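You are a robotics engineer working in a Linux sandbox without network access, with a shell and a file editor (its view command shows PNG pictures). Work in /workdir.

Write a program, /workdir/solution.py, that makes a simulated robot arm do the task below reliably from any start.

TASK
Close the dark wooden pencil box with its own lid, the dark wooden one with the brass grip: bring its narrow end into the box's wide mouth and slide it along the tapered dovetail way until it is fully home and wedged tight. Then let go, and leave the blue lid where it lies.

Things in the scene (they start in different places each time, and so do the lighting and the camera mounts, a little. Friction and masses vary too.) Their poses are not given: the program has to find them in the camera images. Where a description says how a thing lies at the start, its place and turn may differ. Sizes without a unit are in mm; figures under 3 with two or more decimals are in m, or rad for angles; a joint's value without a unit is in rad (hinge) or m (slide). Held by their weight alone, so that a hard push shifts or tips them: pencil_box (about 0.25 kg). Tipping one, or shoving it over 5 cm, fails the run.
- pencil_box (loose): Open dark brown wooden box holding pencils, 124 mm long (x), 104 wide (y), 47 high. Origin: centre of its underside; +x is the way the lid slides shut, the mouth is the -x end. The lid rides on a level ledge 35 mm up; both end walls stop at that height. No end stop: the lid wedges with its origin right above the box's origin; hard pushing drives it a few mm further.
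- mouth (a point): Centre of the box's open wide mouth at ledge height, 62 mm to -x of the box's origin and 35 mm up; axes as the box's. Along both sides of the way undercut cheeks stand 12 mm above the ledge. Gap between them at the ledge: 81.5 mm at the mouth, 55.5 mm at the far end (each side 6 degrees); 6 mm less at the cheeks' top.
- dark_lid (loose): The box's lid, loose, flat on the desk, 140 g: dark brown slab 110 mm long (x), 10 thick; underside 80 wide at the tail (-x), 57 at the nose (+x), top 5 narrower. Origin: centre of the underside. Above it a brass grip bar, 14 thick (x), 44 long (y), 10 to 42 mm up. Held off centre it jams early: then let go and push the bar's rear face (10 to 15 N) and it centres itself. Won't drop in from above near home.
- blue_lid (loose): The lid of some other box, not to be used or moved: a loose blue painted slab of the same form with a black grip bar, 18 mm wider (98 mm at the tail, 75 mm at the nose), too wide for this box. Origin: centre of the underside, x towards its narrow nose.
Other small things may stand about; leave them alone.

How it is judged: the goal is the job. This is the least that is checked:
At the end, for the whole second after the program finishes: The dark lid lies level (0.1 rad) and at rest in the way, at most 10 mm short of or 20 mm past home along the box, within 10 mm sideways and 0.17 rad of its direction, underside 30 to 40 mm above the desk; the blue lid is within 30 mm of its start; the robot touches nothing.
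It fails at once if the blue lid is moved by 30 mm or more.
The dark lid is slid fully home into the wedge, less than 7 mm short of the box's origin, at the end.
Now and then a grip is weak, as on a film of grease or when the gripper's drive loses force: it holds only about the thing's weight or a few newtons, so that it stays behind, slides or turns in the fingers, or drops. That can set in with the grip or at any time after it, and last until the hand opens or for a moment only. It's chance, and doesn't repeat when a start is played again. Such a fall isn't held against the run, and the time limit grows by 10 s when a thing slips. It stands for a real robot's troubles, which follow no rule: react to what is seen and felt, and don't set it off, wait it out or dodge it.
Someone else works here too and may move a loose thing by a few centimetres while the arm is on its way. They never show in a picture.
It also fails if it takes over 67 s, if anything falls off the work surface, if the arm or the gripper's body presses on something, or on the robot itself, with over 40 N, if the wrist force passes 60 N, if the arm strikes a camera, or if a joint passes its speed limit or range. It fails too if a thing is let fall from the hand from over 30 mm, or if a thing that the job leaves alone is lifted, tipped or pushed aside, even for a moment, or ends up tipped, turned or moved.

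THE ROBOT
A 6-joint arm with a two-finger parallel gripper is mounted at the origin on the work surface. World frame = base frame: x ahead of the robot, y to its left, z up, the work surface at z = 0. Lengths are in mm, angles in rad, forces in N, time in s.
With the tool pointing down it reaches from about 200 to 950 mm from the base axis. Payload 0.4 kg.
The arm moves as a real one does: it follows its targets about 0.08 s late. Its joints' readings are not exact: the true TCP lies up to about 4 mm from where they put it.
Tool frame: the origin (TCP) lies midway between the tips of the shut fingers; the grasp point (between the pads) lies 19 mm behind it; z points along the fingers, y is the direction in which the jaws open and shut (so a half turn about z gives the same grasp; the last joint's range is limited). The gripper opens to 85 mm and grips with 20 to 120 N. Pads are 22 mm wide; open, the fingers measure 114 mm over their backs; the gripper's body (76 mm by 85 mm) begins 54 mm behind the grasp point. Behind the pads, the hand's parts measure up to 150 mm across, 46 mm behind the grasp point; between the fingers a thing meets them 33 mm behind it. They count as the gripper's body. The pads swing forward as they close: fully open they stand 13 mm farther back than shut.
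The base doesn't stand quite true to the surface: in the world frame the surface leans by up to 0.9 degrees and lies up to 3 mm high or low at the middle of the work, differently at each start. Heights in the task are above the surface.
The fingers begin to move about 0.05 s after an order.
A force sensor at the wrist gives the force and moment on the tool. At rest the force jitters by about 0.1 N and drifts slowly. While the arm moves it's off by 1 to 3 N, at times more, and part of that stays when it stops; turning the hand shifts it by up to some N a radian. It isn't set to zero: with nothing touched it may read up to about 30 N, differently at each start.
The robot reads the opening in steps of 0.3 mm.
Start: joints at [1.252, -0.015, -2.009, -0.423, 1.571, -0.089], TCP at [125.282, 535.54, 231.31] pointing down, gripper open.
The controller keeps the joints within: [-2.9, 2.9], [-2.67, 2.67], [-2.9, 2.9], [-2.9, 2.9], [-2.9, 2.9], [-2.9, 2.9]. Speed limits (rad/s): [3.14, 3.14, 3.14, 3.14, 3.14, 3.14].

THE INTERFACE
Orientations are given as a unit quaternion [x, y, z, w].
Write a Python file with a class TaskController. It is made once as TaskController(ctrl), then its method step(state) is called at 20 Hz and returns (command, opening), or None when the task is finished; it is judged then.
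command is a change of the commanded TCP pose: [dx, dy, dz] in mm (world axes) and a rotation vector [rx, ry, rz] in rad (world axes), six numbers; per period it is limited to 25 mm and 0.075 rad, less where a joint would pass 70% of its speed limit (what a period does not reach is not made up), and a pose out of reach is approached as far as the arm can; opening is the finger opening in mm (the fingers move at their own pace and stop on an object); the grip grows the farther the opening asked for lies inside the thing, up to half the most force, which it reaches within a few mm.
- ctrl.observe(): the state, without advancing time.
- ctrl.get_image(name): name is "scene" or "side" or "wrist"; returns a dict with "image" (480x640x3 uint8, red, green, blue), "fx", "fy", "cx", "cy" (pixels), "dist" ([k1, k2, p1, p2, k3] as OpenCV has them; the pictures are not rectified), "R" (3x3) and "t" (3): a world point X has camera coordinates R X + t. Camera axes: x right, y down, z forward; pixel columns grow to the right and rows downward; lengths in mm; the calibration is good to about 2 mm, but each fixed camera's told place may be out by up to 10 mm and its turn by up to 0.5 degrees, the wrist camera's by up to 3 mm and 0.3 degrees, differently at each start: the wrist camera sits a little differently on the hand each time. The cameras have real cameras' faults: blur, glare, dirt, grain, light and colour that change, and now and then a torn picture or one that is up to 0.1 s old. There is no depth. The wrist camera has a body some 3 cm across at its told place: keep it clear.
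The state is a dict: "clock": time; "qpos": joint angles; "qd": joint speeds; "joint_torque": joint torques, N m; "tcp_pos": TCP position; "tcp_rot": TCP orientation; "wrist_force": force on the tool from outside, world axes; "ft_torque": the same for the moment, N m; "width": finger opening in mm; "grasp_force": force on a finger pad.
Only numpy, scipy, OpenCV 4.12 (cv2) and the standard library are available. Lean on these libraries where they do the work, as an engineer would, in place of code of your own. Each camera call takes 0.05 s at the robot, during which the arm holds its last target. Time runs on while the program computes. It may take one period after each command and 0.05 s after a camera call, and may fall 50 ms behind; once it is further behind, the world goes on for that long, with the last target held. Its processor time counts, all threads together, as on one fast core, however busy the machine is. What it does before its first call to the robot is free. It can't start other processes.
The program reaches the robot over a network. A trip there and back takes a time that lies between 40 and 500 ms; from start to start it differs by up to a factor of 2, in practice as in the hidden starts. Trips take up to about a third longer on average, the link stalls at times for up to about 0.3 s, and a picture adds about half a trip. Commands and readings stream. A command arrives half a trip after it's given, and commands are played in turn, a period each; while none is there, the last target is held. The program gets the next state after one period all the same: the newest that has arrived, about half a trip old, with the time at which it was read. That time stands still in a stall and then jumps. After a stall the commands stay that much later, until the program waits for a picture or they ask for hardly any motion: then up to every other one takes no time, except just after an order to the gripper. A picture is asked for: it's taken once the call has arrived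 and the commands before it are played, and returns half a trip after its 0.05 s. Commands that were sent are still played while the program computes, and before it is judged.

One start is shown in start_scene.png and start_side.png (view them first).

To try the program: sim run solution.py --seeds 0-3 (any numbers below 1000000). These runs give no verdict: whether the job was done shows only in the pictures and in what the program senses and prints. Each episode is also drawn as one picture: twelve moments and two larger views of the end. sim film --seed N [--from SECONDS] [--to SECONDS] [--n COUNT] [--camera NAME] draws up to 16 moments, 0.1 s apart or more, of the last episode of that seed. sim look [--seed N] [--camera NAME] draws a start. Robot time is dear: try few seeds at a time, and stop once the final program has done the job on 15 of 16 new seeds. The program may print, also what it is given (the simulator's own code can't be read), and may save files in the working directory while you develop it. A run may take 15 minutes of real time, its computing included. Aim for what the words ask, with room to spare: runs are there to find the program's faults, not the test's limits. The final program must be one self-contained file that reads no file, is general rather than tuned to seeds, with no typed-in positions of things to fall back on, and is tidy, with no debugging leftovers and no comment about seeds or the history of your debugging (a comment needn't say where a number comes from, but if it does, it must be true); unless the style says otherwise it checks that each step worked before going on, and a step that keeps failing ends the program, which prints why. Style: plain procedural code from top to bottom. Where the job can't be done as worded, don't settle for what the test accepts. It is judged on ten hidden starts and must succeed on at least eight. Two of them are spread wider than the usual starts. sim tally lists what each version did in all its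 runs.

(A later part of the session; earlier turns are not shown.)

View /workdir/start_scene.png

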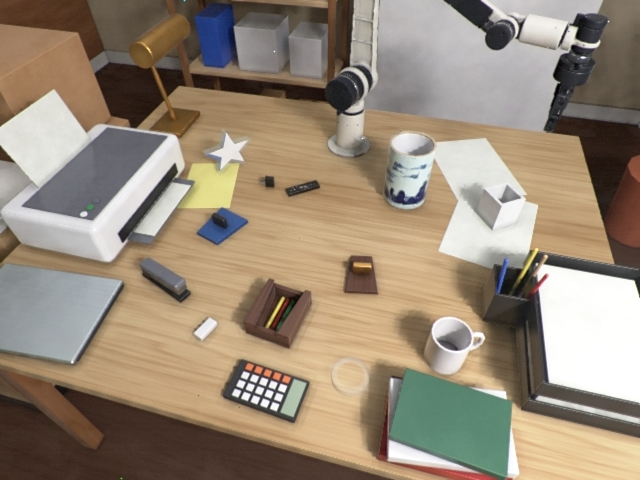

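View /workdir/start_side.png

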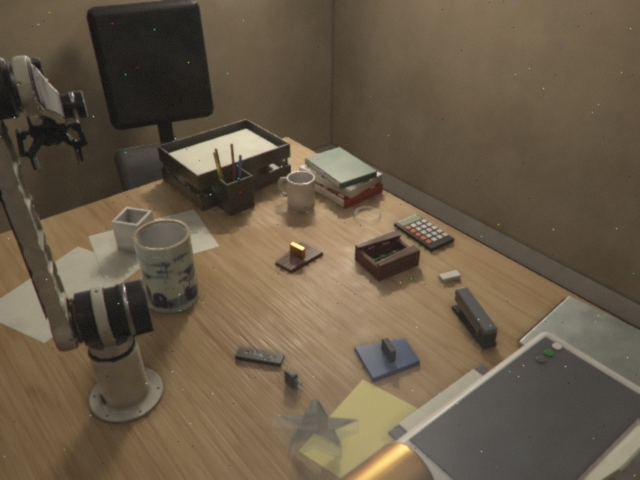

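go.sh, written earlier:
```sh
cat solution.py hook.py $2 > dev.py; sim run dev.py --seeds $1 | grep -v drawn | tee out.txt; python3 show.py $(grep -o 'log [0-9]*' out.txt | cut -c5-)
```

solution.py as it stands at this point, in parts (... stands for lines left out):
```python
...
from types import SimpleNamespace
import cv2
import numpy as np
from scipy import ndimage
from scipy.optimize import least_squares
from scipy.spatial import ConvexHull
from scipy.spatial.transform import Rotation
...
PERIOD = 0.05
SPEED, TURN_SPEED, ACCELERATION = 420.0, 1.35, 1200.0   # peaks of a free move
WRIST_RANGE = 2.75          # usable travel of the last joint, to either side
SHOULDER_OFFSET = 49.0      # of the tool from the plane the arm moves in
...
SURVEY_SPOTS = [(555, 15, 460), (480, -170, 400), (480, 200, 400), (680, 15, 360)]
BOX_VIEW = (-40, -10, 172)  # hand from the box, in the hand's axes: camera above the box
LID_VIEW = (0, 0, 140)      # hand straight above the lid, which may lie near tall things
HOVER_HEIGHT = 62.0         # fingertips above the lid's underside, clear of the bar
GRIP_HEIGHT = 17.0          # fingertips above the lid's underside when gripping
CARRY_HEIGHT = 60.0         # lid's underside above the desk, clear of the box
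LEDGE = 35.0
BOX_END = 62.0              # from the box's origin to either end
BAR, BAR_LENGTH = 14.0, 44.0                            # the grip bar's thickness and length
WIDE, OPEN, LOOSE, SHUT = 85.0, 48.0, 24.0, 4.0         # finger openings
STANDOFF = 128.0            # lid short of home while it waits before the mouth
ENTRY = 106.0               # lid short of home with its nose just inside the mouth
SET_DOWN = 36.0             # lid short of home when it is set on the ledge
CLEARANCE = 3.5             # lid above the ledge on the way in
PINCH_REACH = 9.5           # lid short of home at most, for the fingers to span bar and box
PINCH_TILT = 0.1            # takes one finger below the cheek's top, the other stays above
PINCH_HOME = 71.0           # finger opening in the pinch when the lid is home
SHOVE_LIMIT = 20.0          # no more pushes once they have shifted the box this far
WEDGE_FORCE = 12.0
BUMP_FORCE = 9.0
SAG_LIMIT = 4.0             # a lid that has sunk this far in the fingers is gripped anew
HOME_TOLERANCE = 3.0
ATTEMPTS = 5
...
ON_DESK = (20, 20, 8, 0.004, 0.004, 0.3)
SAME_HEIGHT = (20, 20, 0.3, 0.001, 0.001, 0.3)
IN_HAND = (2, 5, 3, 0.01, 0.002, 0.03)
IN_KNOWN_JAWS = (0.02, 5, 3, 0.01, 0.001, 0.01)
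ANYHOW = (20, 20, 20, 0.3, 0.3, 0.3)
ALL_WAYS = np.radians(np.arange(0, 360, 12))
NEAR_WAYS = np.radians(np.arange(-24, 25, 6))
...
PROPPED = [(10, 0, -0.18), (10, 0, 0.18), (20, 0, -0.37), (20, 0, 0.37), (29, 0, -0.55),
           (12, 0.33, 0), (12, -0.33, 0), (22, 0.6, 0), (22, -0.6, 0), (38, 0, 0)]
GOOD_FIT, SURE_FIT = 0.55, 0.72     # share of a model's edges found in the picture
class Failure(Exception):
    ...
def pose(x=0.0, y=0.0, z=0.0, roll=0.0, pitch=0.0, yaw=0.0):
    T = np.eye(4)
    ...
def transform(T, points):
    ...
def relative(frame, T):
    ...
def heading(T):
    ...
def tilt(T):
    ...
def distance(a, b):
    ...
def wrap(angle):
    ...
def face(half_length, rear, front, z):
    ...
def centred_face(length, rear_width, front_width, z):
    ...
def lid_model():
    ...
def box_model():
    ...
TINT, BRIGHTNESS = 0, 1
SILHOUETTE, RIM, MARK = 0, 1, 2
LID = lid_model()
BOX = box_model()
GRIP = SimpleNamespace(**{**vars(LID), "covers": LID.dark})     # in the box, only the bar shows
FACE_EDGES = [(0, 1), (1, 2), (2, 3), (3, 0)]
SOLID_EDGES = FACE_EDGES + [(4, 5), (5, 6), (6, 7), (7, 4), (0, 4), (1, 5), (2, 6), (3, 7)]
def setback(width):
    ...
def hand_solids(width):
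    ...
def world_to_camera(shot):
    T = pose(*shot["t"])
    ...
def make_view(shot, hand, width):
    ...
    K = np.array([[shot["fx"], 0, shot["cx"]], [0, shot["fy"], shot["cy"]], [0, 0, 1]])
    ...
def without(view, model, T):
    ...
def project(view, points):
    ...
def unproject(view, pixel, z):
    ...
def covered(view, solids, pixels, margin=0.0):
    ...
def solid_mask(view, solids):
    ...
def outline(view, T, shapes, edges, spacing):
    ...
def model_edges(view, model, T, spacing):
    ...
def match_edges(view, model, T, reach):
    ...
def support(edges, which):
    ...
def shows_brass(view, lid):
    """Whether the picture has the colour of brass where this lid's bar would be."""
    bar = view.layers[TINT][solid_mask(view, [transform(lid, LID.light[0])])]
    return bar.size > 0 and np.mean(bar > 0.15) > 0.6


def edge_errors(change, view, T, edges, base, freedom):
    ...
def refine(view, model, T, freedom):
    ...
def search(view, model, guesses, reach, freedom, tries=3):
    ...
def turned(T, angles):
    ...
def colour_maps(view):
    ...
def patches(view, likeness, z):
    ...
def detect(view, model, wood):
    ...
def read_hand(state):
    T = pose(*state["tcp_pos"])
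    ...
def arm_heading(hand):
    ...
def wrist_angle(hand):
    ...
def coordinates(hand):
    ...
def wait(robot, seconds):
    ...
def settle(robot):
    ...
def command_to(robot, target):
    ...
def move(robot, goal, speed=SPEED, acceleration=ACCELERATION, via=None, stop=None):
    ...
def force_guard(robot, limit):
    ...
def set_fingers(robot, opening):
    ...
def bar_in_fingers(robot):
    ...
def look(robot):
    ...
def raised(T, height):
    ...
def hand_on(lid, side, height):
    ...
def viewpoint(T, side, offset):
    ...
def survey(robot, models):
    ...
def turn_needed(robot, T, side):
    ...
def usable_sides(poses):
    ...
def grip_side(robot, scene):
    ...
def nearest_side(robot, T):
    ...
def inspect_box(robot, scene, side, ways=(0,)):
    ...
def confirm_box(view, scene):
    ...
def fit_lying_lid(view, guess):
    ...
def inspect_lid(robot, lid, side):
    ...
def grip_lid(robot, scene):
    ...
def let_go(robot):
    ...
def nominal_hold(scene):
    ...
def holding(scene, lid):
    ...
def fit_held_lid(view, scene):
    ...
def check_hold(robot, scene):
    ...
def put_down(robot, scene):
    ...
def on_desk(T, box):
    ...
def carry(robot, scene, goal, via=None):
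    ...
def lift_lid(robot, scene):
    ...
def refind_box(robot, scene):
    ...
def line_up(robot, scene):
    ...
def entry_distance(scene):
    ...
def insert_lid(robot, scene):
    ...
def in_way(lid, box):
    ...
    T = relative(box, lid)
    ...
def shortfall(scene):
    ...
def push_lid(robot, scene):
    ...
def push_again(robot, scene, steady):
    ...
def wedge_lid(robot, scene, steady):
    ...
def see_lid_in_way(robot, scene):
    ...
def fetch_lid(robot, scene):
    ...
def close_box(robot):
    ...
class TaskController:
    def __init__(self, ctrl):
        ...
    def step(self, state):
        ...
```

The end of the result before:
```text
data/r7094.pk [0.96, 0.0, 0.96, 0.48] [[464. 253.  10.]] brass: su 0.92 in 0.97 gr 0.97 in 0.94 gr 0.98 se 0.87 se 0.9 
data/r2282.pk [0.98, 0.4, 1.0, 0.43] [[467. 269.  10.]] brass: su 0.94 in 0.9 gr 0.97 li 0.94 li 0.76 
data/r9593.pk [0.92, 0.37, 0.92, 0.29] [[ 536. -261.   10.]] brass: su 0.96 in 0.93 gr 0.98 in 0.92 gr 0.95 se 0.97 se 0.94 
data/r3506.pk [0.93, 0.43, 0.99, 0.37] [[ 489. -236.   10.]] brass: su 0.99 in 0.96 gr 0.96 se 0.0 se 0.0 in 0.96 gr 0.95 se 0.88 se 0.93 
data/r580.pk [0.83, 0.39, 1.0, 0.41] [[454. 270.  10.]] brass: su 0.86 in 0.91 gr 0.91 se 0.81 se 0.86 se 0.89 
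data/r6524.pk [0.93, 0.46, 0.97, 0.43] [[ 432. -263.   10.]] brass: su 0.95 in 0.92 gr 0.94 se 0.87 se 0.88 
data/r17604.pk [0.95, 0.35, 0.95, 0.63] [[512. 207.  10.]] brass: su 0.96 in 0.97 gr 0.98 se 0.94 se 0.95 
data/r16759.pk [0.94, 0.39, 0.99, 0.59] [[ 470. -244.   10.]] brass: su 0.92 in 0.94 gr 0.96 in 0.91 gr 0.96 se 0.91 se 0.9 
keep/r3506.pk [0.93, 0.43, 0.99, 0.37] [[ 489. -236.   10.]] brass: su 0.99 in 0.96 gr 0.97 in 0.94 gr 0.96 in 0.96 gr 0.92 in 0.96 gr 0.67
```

```bash
cd /workdir; sed -i 's/np.mean(bar > 0.15) > 0.6/np.mean(bar > 0.15) > 0.5/' solution.py; sim run solution.py --seeds 100-105
```

```text
seed 100: ran (41.06 s, 3.25 s of it while the program computed)
  peaks (forces smoothed over 0.04 s; joint_speed as a share of its limit): {'wrist_N': 2.3, 'joint_speed': 0.51}
  printed:
    the lid is in the way, 5.7 mm short of home
    the lid is wedged tight, -0.1 mm from home
seed 101: ran (33.97 s, 3.33 s of it while the program computed)
  peaks (forces smoothed over 0.04 s; joint_speed as a share of its limit): {'wrist_N': 3.5, 'joint_speed': 0.49}
  printed:
    the lid is in the way, 6.5 mm short of home
    the lid is wedged tight, -0.9 mm from home
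seed 102: ran (34.96 s, 3.55 s of it while the program computed)
  peaks (forces smoothed over 0.04 s; joint_speed as a share of its limit): {'wrist_N': 3.12, 'joint_speed': 0.47}; upsets: ['dark_lid was moved 26 mm at 8.8 s']
  printed:
    the lid is in the way, 5.9 mm short of home
    the lid is wedged tight, -0.5 mm from home
seed 103: ran (36.68 s, 3.47 s of it while the program computed)
  peaks (forces smoothed over 0.04 s; joint_speed as a share of its limit): {'wrist_N': 4.28, 'joint_speed': 0.4}; upsets: ['dark_lid was moved 18 mm at 7.8 s']
  printed:
    the box is not where it was
    the lid is in the way, 5.3 mm short of home
    the lid is wedged tight, -0.4 mm from home
seed 104: ran (34.13 s, 3.18 s of it while the program computed)
  peaks (forces smoothed over 0.04 s; joint_speed as a share of its limit): {'wrist_N': 3.52, 'joint_speed': 0.44}
  printed:
    the lid is in the way, 4.9 mm short of home
    the lid is wedged tight, +0.1 mm from home
seed 105: ran (50.58 s, 3.79 s of it while the program computed)
  peaks (forces smoothed over 0.04 s; joint_speed as a share of its limit): {'wrist_N': 3.61, 'joint_speed': 0.57}; upsets: ['dark_lid was moved 29 mm at 8.1 s']
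  printed:
    the lid slipped as it was lifted
    the box is not where it was
    the lid is in the way, 4.9 mm short of home
    the lid is in the way, 4.9 mm short of home
    the lid is wedged tight, -0.3 mm from home
seed 100 drawn, picture: /workdir/pics/film_25_100.png
seed 101 drawn, picture: /workdir/pics/film_25_101.png
seed 102 drawn, picture: /workdir/pics/film_25_102.png
seed 103 drawn, picture: /workdir/pics/film_25_103.png
seed 104 drawn, picture: /workdir/pics/film_25_104.png
seed 105 drawn, picture: /workdir/pics/film_25_105.png
6 run
```

View /workdir/pics/film_25_105.png

View /workdir/pics/film_25_100.png

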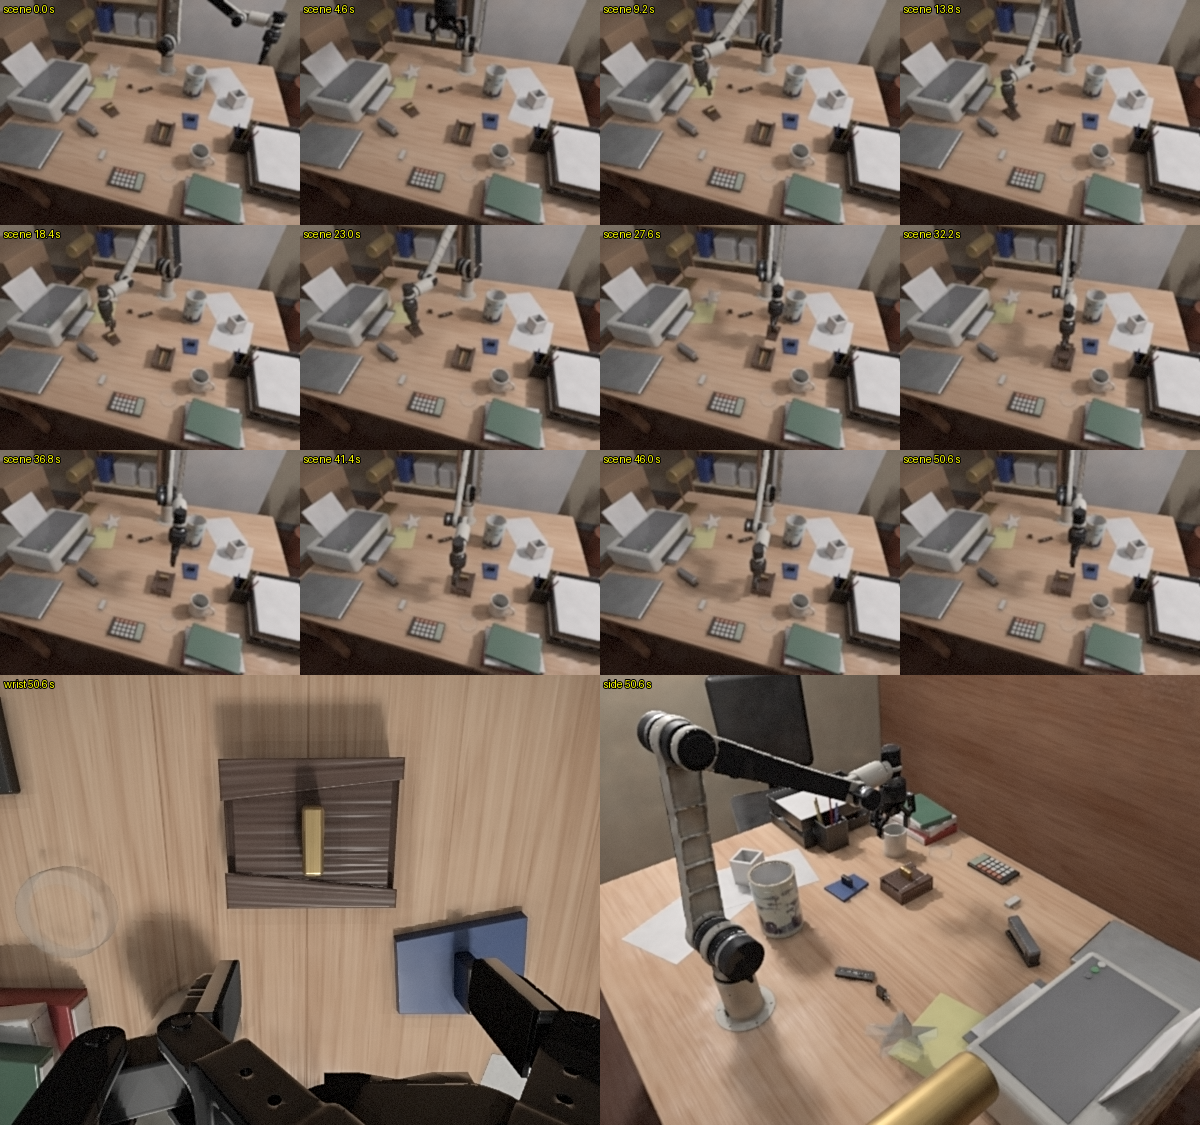

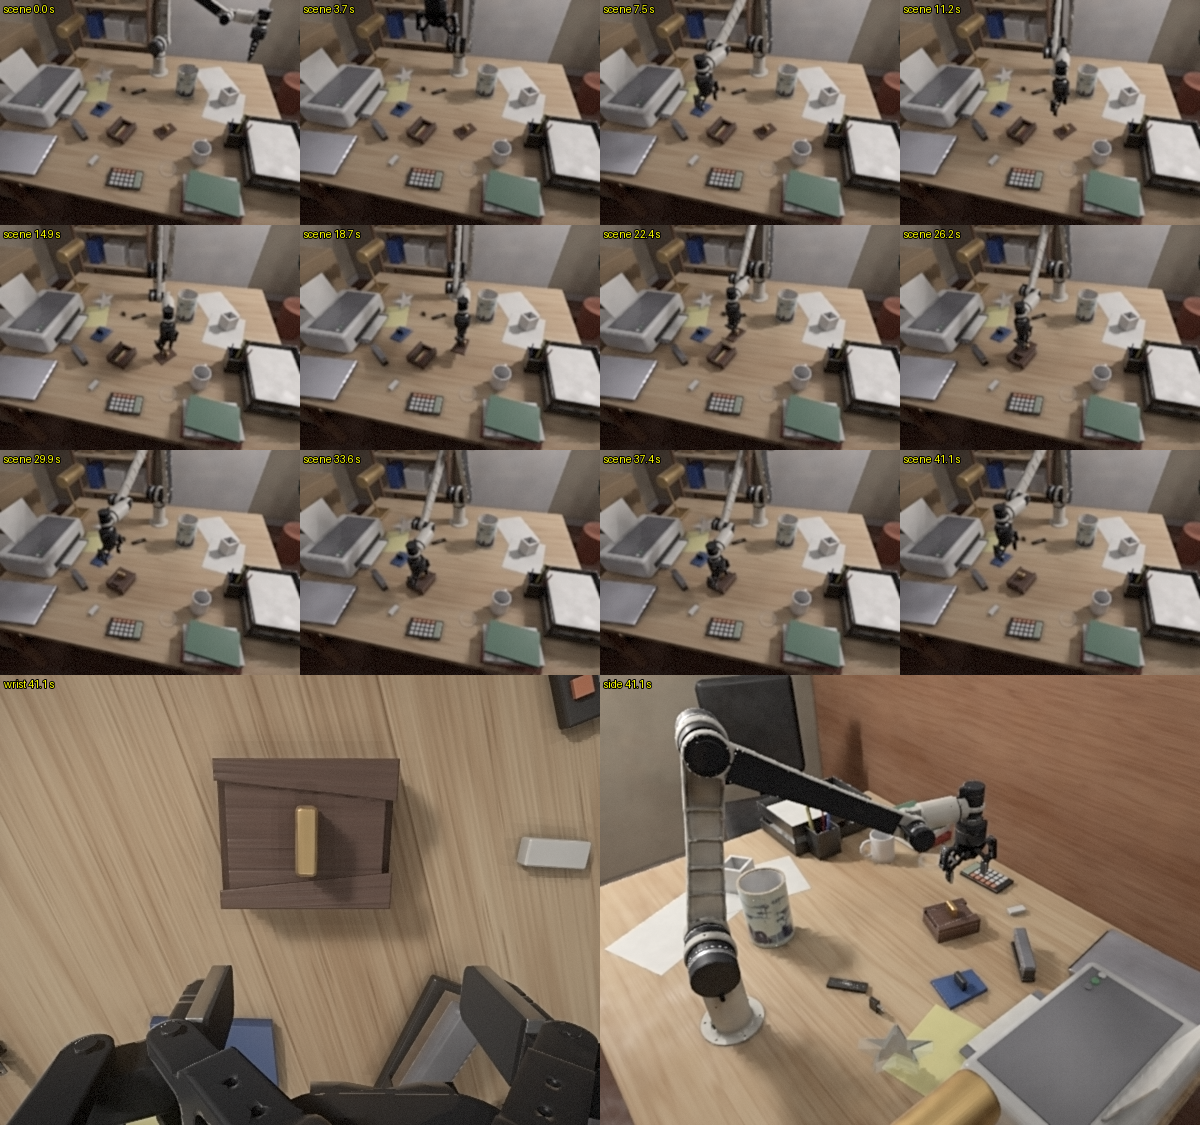

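```bash
cd /workdir; sim run solution.py --seeds 106-110 | grep -v drawn; sim run solution.py --seeds 111-115 | grep -v drawn; python3 -c "
import cv2,numpy as np,glob
I=[]
for s in range(100,116):
  m=cv2.imread(glob.glob(f'pics/film_*_{s}.png')[0]);o=np.hstack([m[735:935,190:430],m[25:225,30:270],m[475:675,930:1170]]);cv2.putText(o,str(s),(3,18),0,.6,(0,0,255),2);I.append(o)
cv2.imwrite('m.png',np.vstack([np.hstack(I[k:k+2]) for k in range(0,16,2)]))"
```

View /workdir/m.png

```text
seed 106: ran (36.31 s, 2.98 s of it while the program computed)
  peaks (forces smoothed over 0.04 s; joint_speed as a share of its limit): {'wrist_N': 3.7, 'joint_speed': 0.56}
  printed:
    the lid is in the way, 6.3 mm short of home
    the lid is wedged tight, -0.8 mm from home
seed 107: ran (33.93 s, 2.52 s of it while the program computed)
  peaks (forces smoothed over 0.04 s; joint_speed as a share of its limit): {'wrist_N': 3.37, 'joint_speed': 0.43}
  printed:
    the lid is in the way, 5.5 mm short of home
    the lid is wedged tight, -0.2 mm from home
seed 108: ran (35.73 s, 3.26 s of it while the program computed)
  peaks (forces smoothed over 0.04 s; joint_speed as a share of its limit): {'wrist_N': 2.37, 'joint_speed': 0.48}; upsets: ['dark_lid was moved 27 mm at 8.5 s']
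  printed:
    the lid is in the way, 6.3 mm short of home
    the lid is wedged tight, -0.8 mm from home
seed 109: ran (46.33 s, 3.82 s of it while the program computed)
  peaks (forces smoothed over 0.04 s; joint_speed as a share of its limit): {'wrist_N': 3.71, 'joint_speed': 0.51}
  printed:
    the lid slipped as it was lifted
    the lid is in the way, 6.5 mm short of home
    the lid is wedged tight, -1.1 mm from home
seed 110: ran (34.13 s, 2.98 s of it while the program computed)
  peaks (forces smoothed over 0.04 s; joint_speed as a share of its limit): {'wrist_N': 3.1, 'joint_speed': 0.45}
  printed:
    the lid is in the way, 5.9 mm short of home
    the lid is wedged tight, -0.8 mm from home
5 run
seed 111: ran (40.12 s, 3.26 s of it while the program computed)
  peaks (forces smoothed over 0.04 s; joint_speed as a share of its limit): {'wrist_N': 3.23, 'joint_speed': 0.48}
  printed:
    the lid is in the way, 5.9 mm short of home
    the lid is wedged tight, -0.2 mm from home
seed 112: ran (34.68 s, 2.42 s of it while the program computed)
  peaks (forces smoothed over 0.04 s; joint_speed as a share of its limit): {'wrist_N': 4.1, 'joint_speed': 0.62}
  printed:
    the lid is in the way, 6.4 mm short of home
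    the lid is wedged tight, -1.0 mm from home
seed 113: ran (38.38 s, 3.18 s of it while the program computed)
  peaks (forces smoothed over 0.04 s; joint_speed as a share of its limit): {'wrist_N': 3.27, 'joint_speed': 0.47}
  printed:
    the lid is in the way, 5.1 mm short of home
    the lid is wedged tight, -0.4 mm from home
seed 114: ran (49.86 s, 4.42 s of it while the program computed)
  peaks (forces smoothed over 0.04 s; joint_speed as a share of its limit): {'wrist_N': 2.82, 'joint_speed': 0.37}
  printed:
    the box is not where it was
    the lid slipped as it was carried
    the box is not where it was
    the lid is in the way, 5.5 mm short of home
    the lid is wedged tight, -0.8 mm from home
seed 115: ran (45.18 s, 5.7 s of it while the program computed)
  peaks (forces smoothed over 0.04 s; joint_speed as a share of its limit): {'wrist_N': 3.12, 'joint_speed': 0.33}
  printed:
    the lid slipped as it was lifted
    the lid is in the way, 5.5 mm short of home
    the lid is wedged tight, -0.2 mm from home
5 run
```

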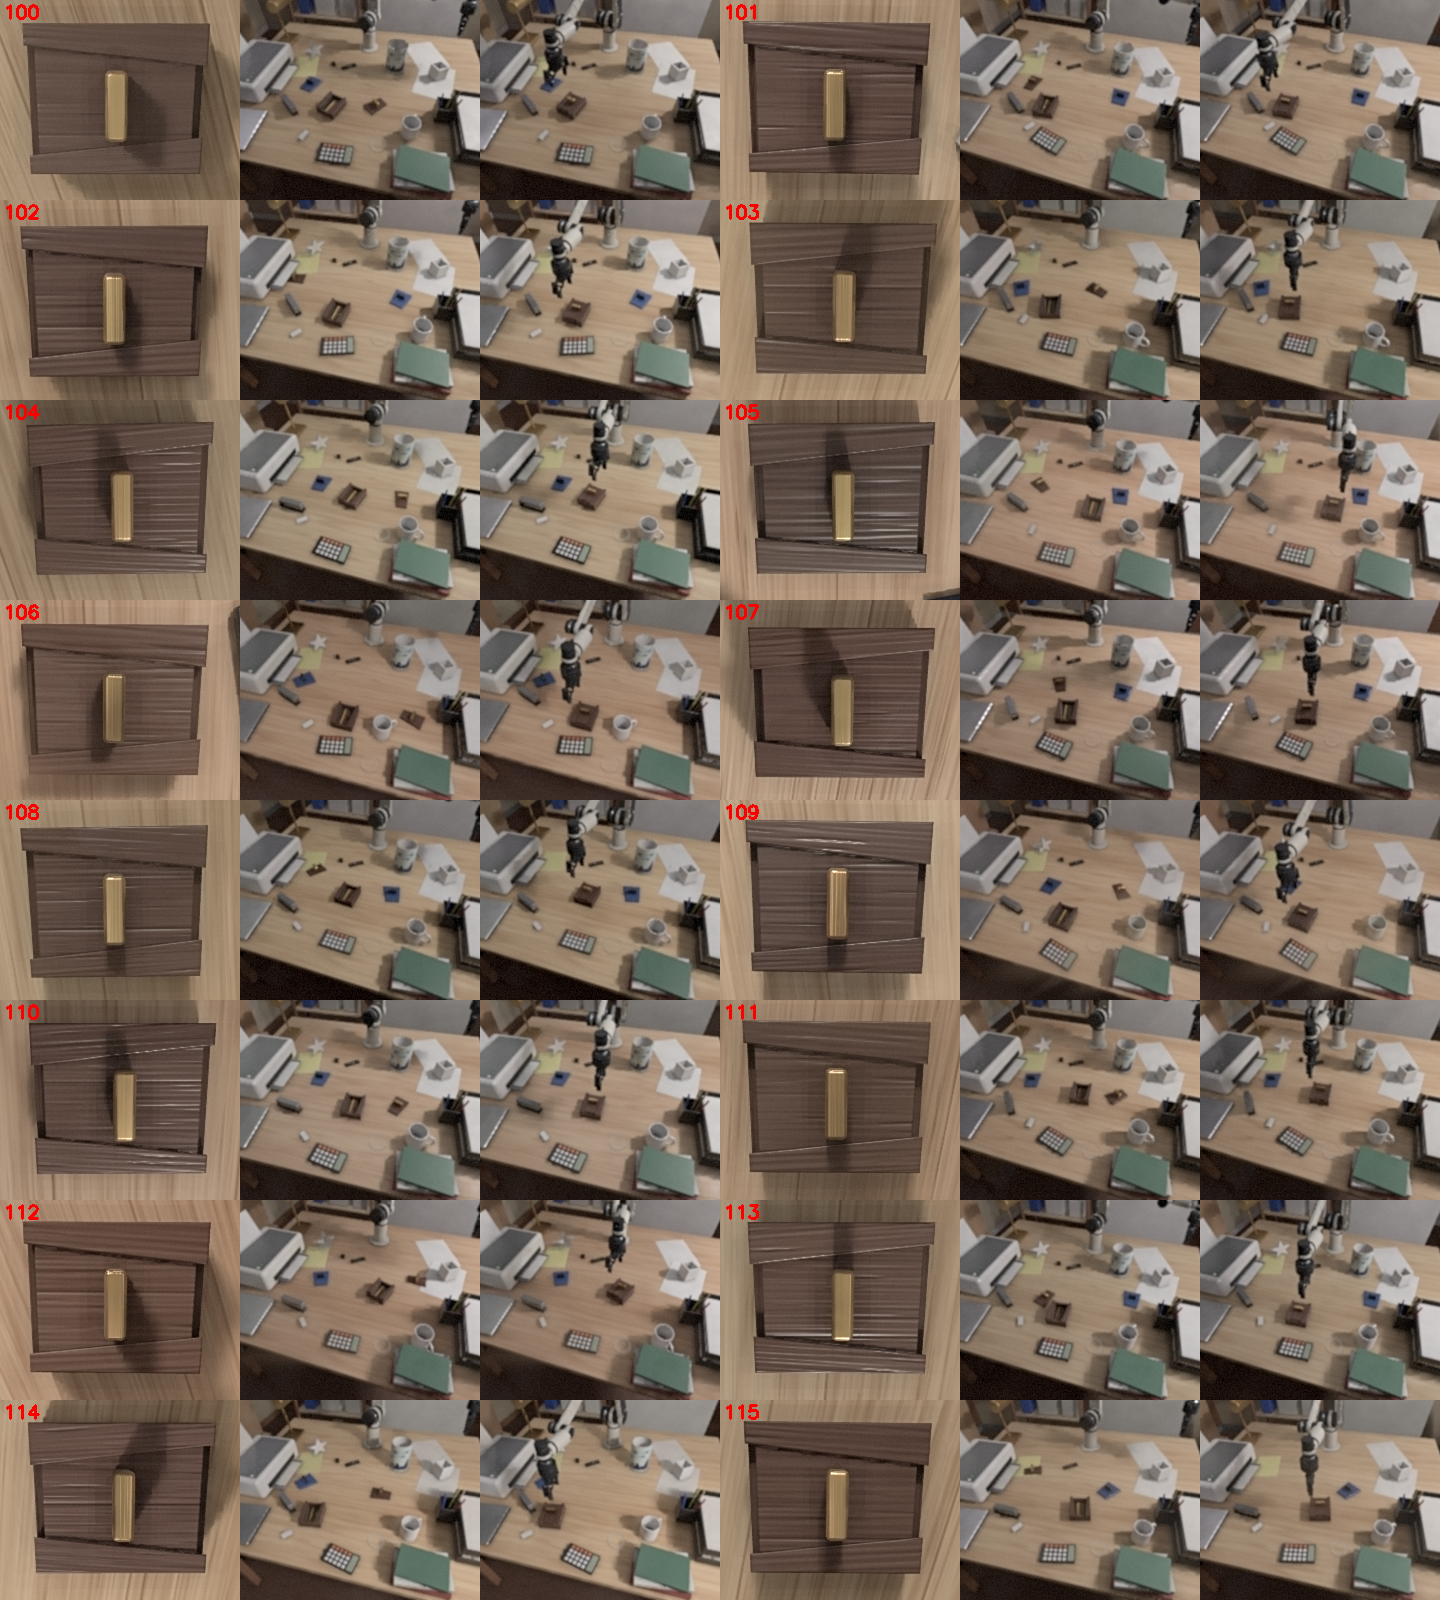

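```bash
cd /workdir; python3 -c "
import cv2,numpy as np,glob
I=[]
for s in range(100,116):
  m=cv2.imread(glob.glob(f'pics/film_*_{s}.png')[0],0).astype('f4');a=m[25:225,30:270];b=m[475:675,930:1170];b=b*np.median(a/(b+1));o=cv2.resize(np.dstack([b,b,a]).clip(0,255).astype('u1'),None,fx=2,fy=2,interpolation=2);cv2.putText(o,str(s),(3,18),0,.6,(0,255,255),2);I.append(o)
cv2.imwrite('m.png',np.vstack([np.hstack(I[k:k+4]) for k in range(0,16,4)]))"; sim film --seed 106 --from 12 --to 19.5 --n 16 --camera side | tee out.txt; cp $(grep -o '/workdir.*png' out.txt) m2.png
```

View /workdir/m.png

View /workdir/m2.png

```text
picture: /workdir/pics/part_0_106.png
```

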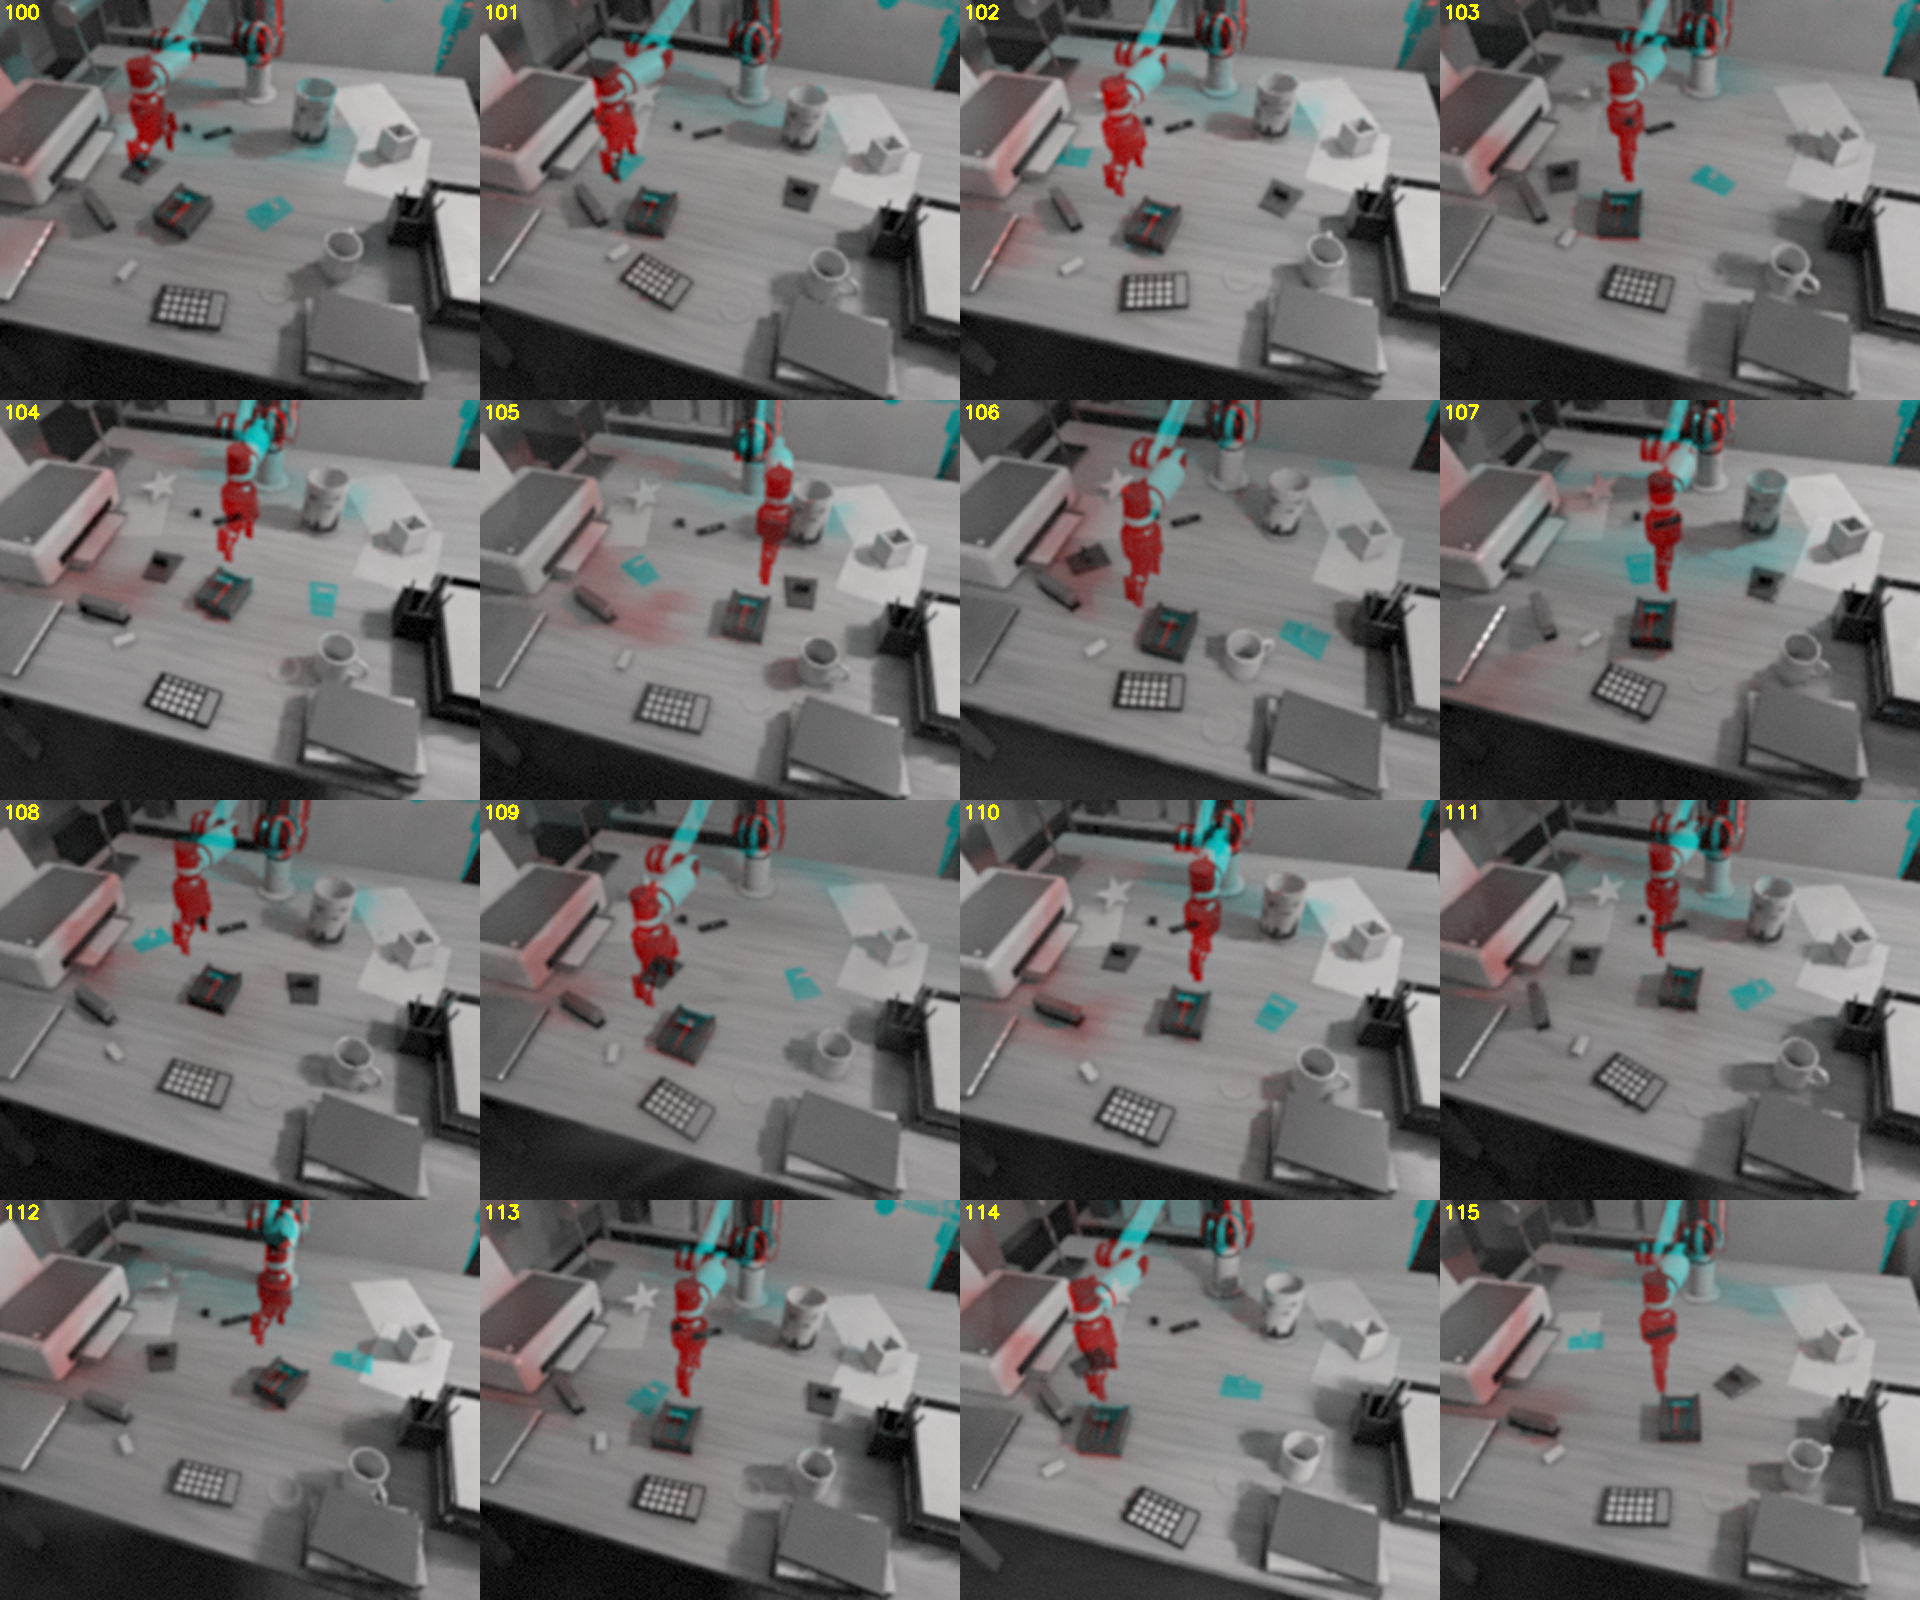

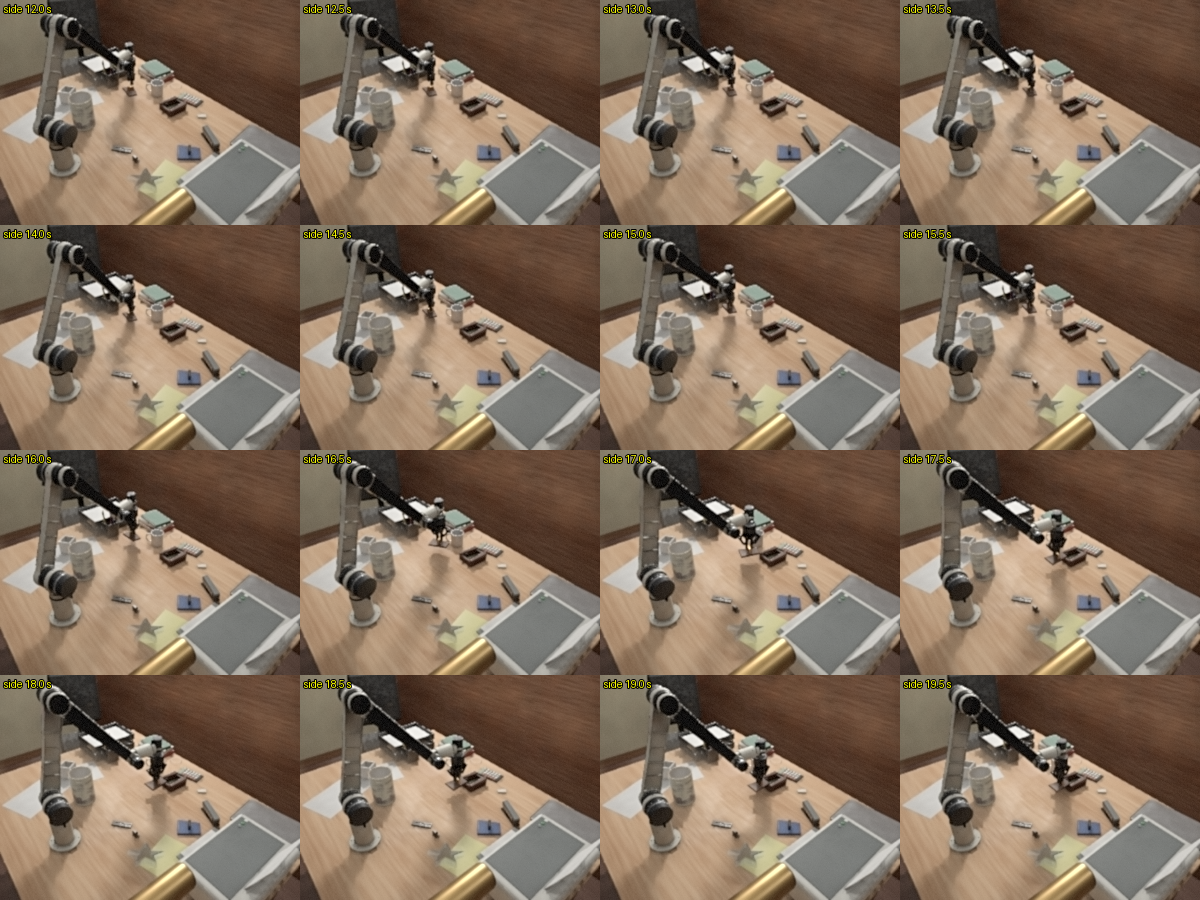

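```bash
cd /workdir; sim tally | tail -25; rm -rf data keep __pycache__ t[1-6].py tr.py dbg.py show.py hook.py fault.py ed.py dev.py vis.py probe.py go.sh out.txt m.png m2.png; ls; grep -niE 'seed|debug|open\(|pickle' solution.py; wc -l solution.py
```

```text
version 1, probe.py: 1 runs, on seeds 1; peak wrist force 0 N, highest fall 0 mm, largest shift of a thing to be left alone 0 mm
version 2, probe.py: 5 runs, on seeds 1,12,20-22; peak wrist force 2 N, highest fall 0 mm, largest shift of a thing to be left alone 0 mm
version 3, dev.py: 1 runs, on seeds 1; peak wrist force 9 N, highest fall 0 mm, largest shift of a thing to be left alone 0 mm
version 4, dev.py: 1 runs, on seeds 1; peak wrist force 3 N, highest fall 0 mm, largest shift of a thing to be left alone 0 mm
version 5, dev.py: 1 runs, on seeds 1; peak wrist force 2 N, highest fall 0 mm, largest shift of a thing to be left alone 0 mm
version 6, dev.py: 3 runs, on seeds 20-22; peak wrist force 14 N, highest fall 0 mm, largest shift of a thing to be left alone 0 mm
version 7, dev.py: 4 runs, on seeds 2-5; peak wrist force 13 N, highest fall 5 mm, largest shift of a thing to be left alone 0 mm
version 8, dev.py: 3 runs, on seeds 2-3,5; peak wrist force 22 N, highest fall 39 mm, largest shift of a thing to be left alone 0 mm
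version 9, solution.py as it stands: 16 runs, on seeds 100-115; peak wrist force 4 N, highest fall 5 mm, largest shift of a thing to be left alone 0 mm
pics
solution.py
start_scene.png
start_side.png
930 solution.py
```

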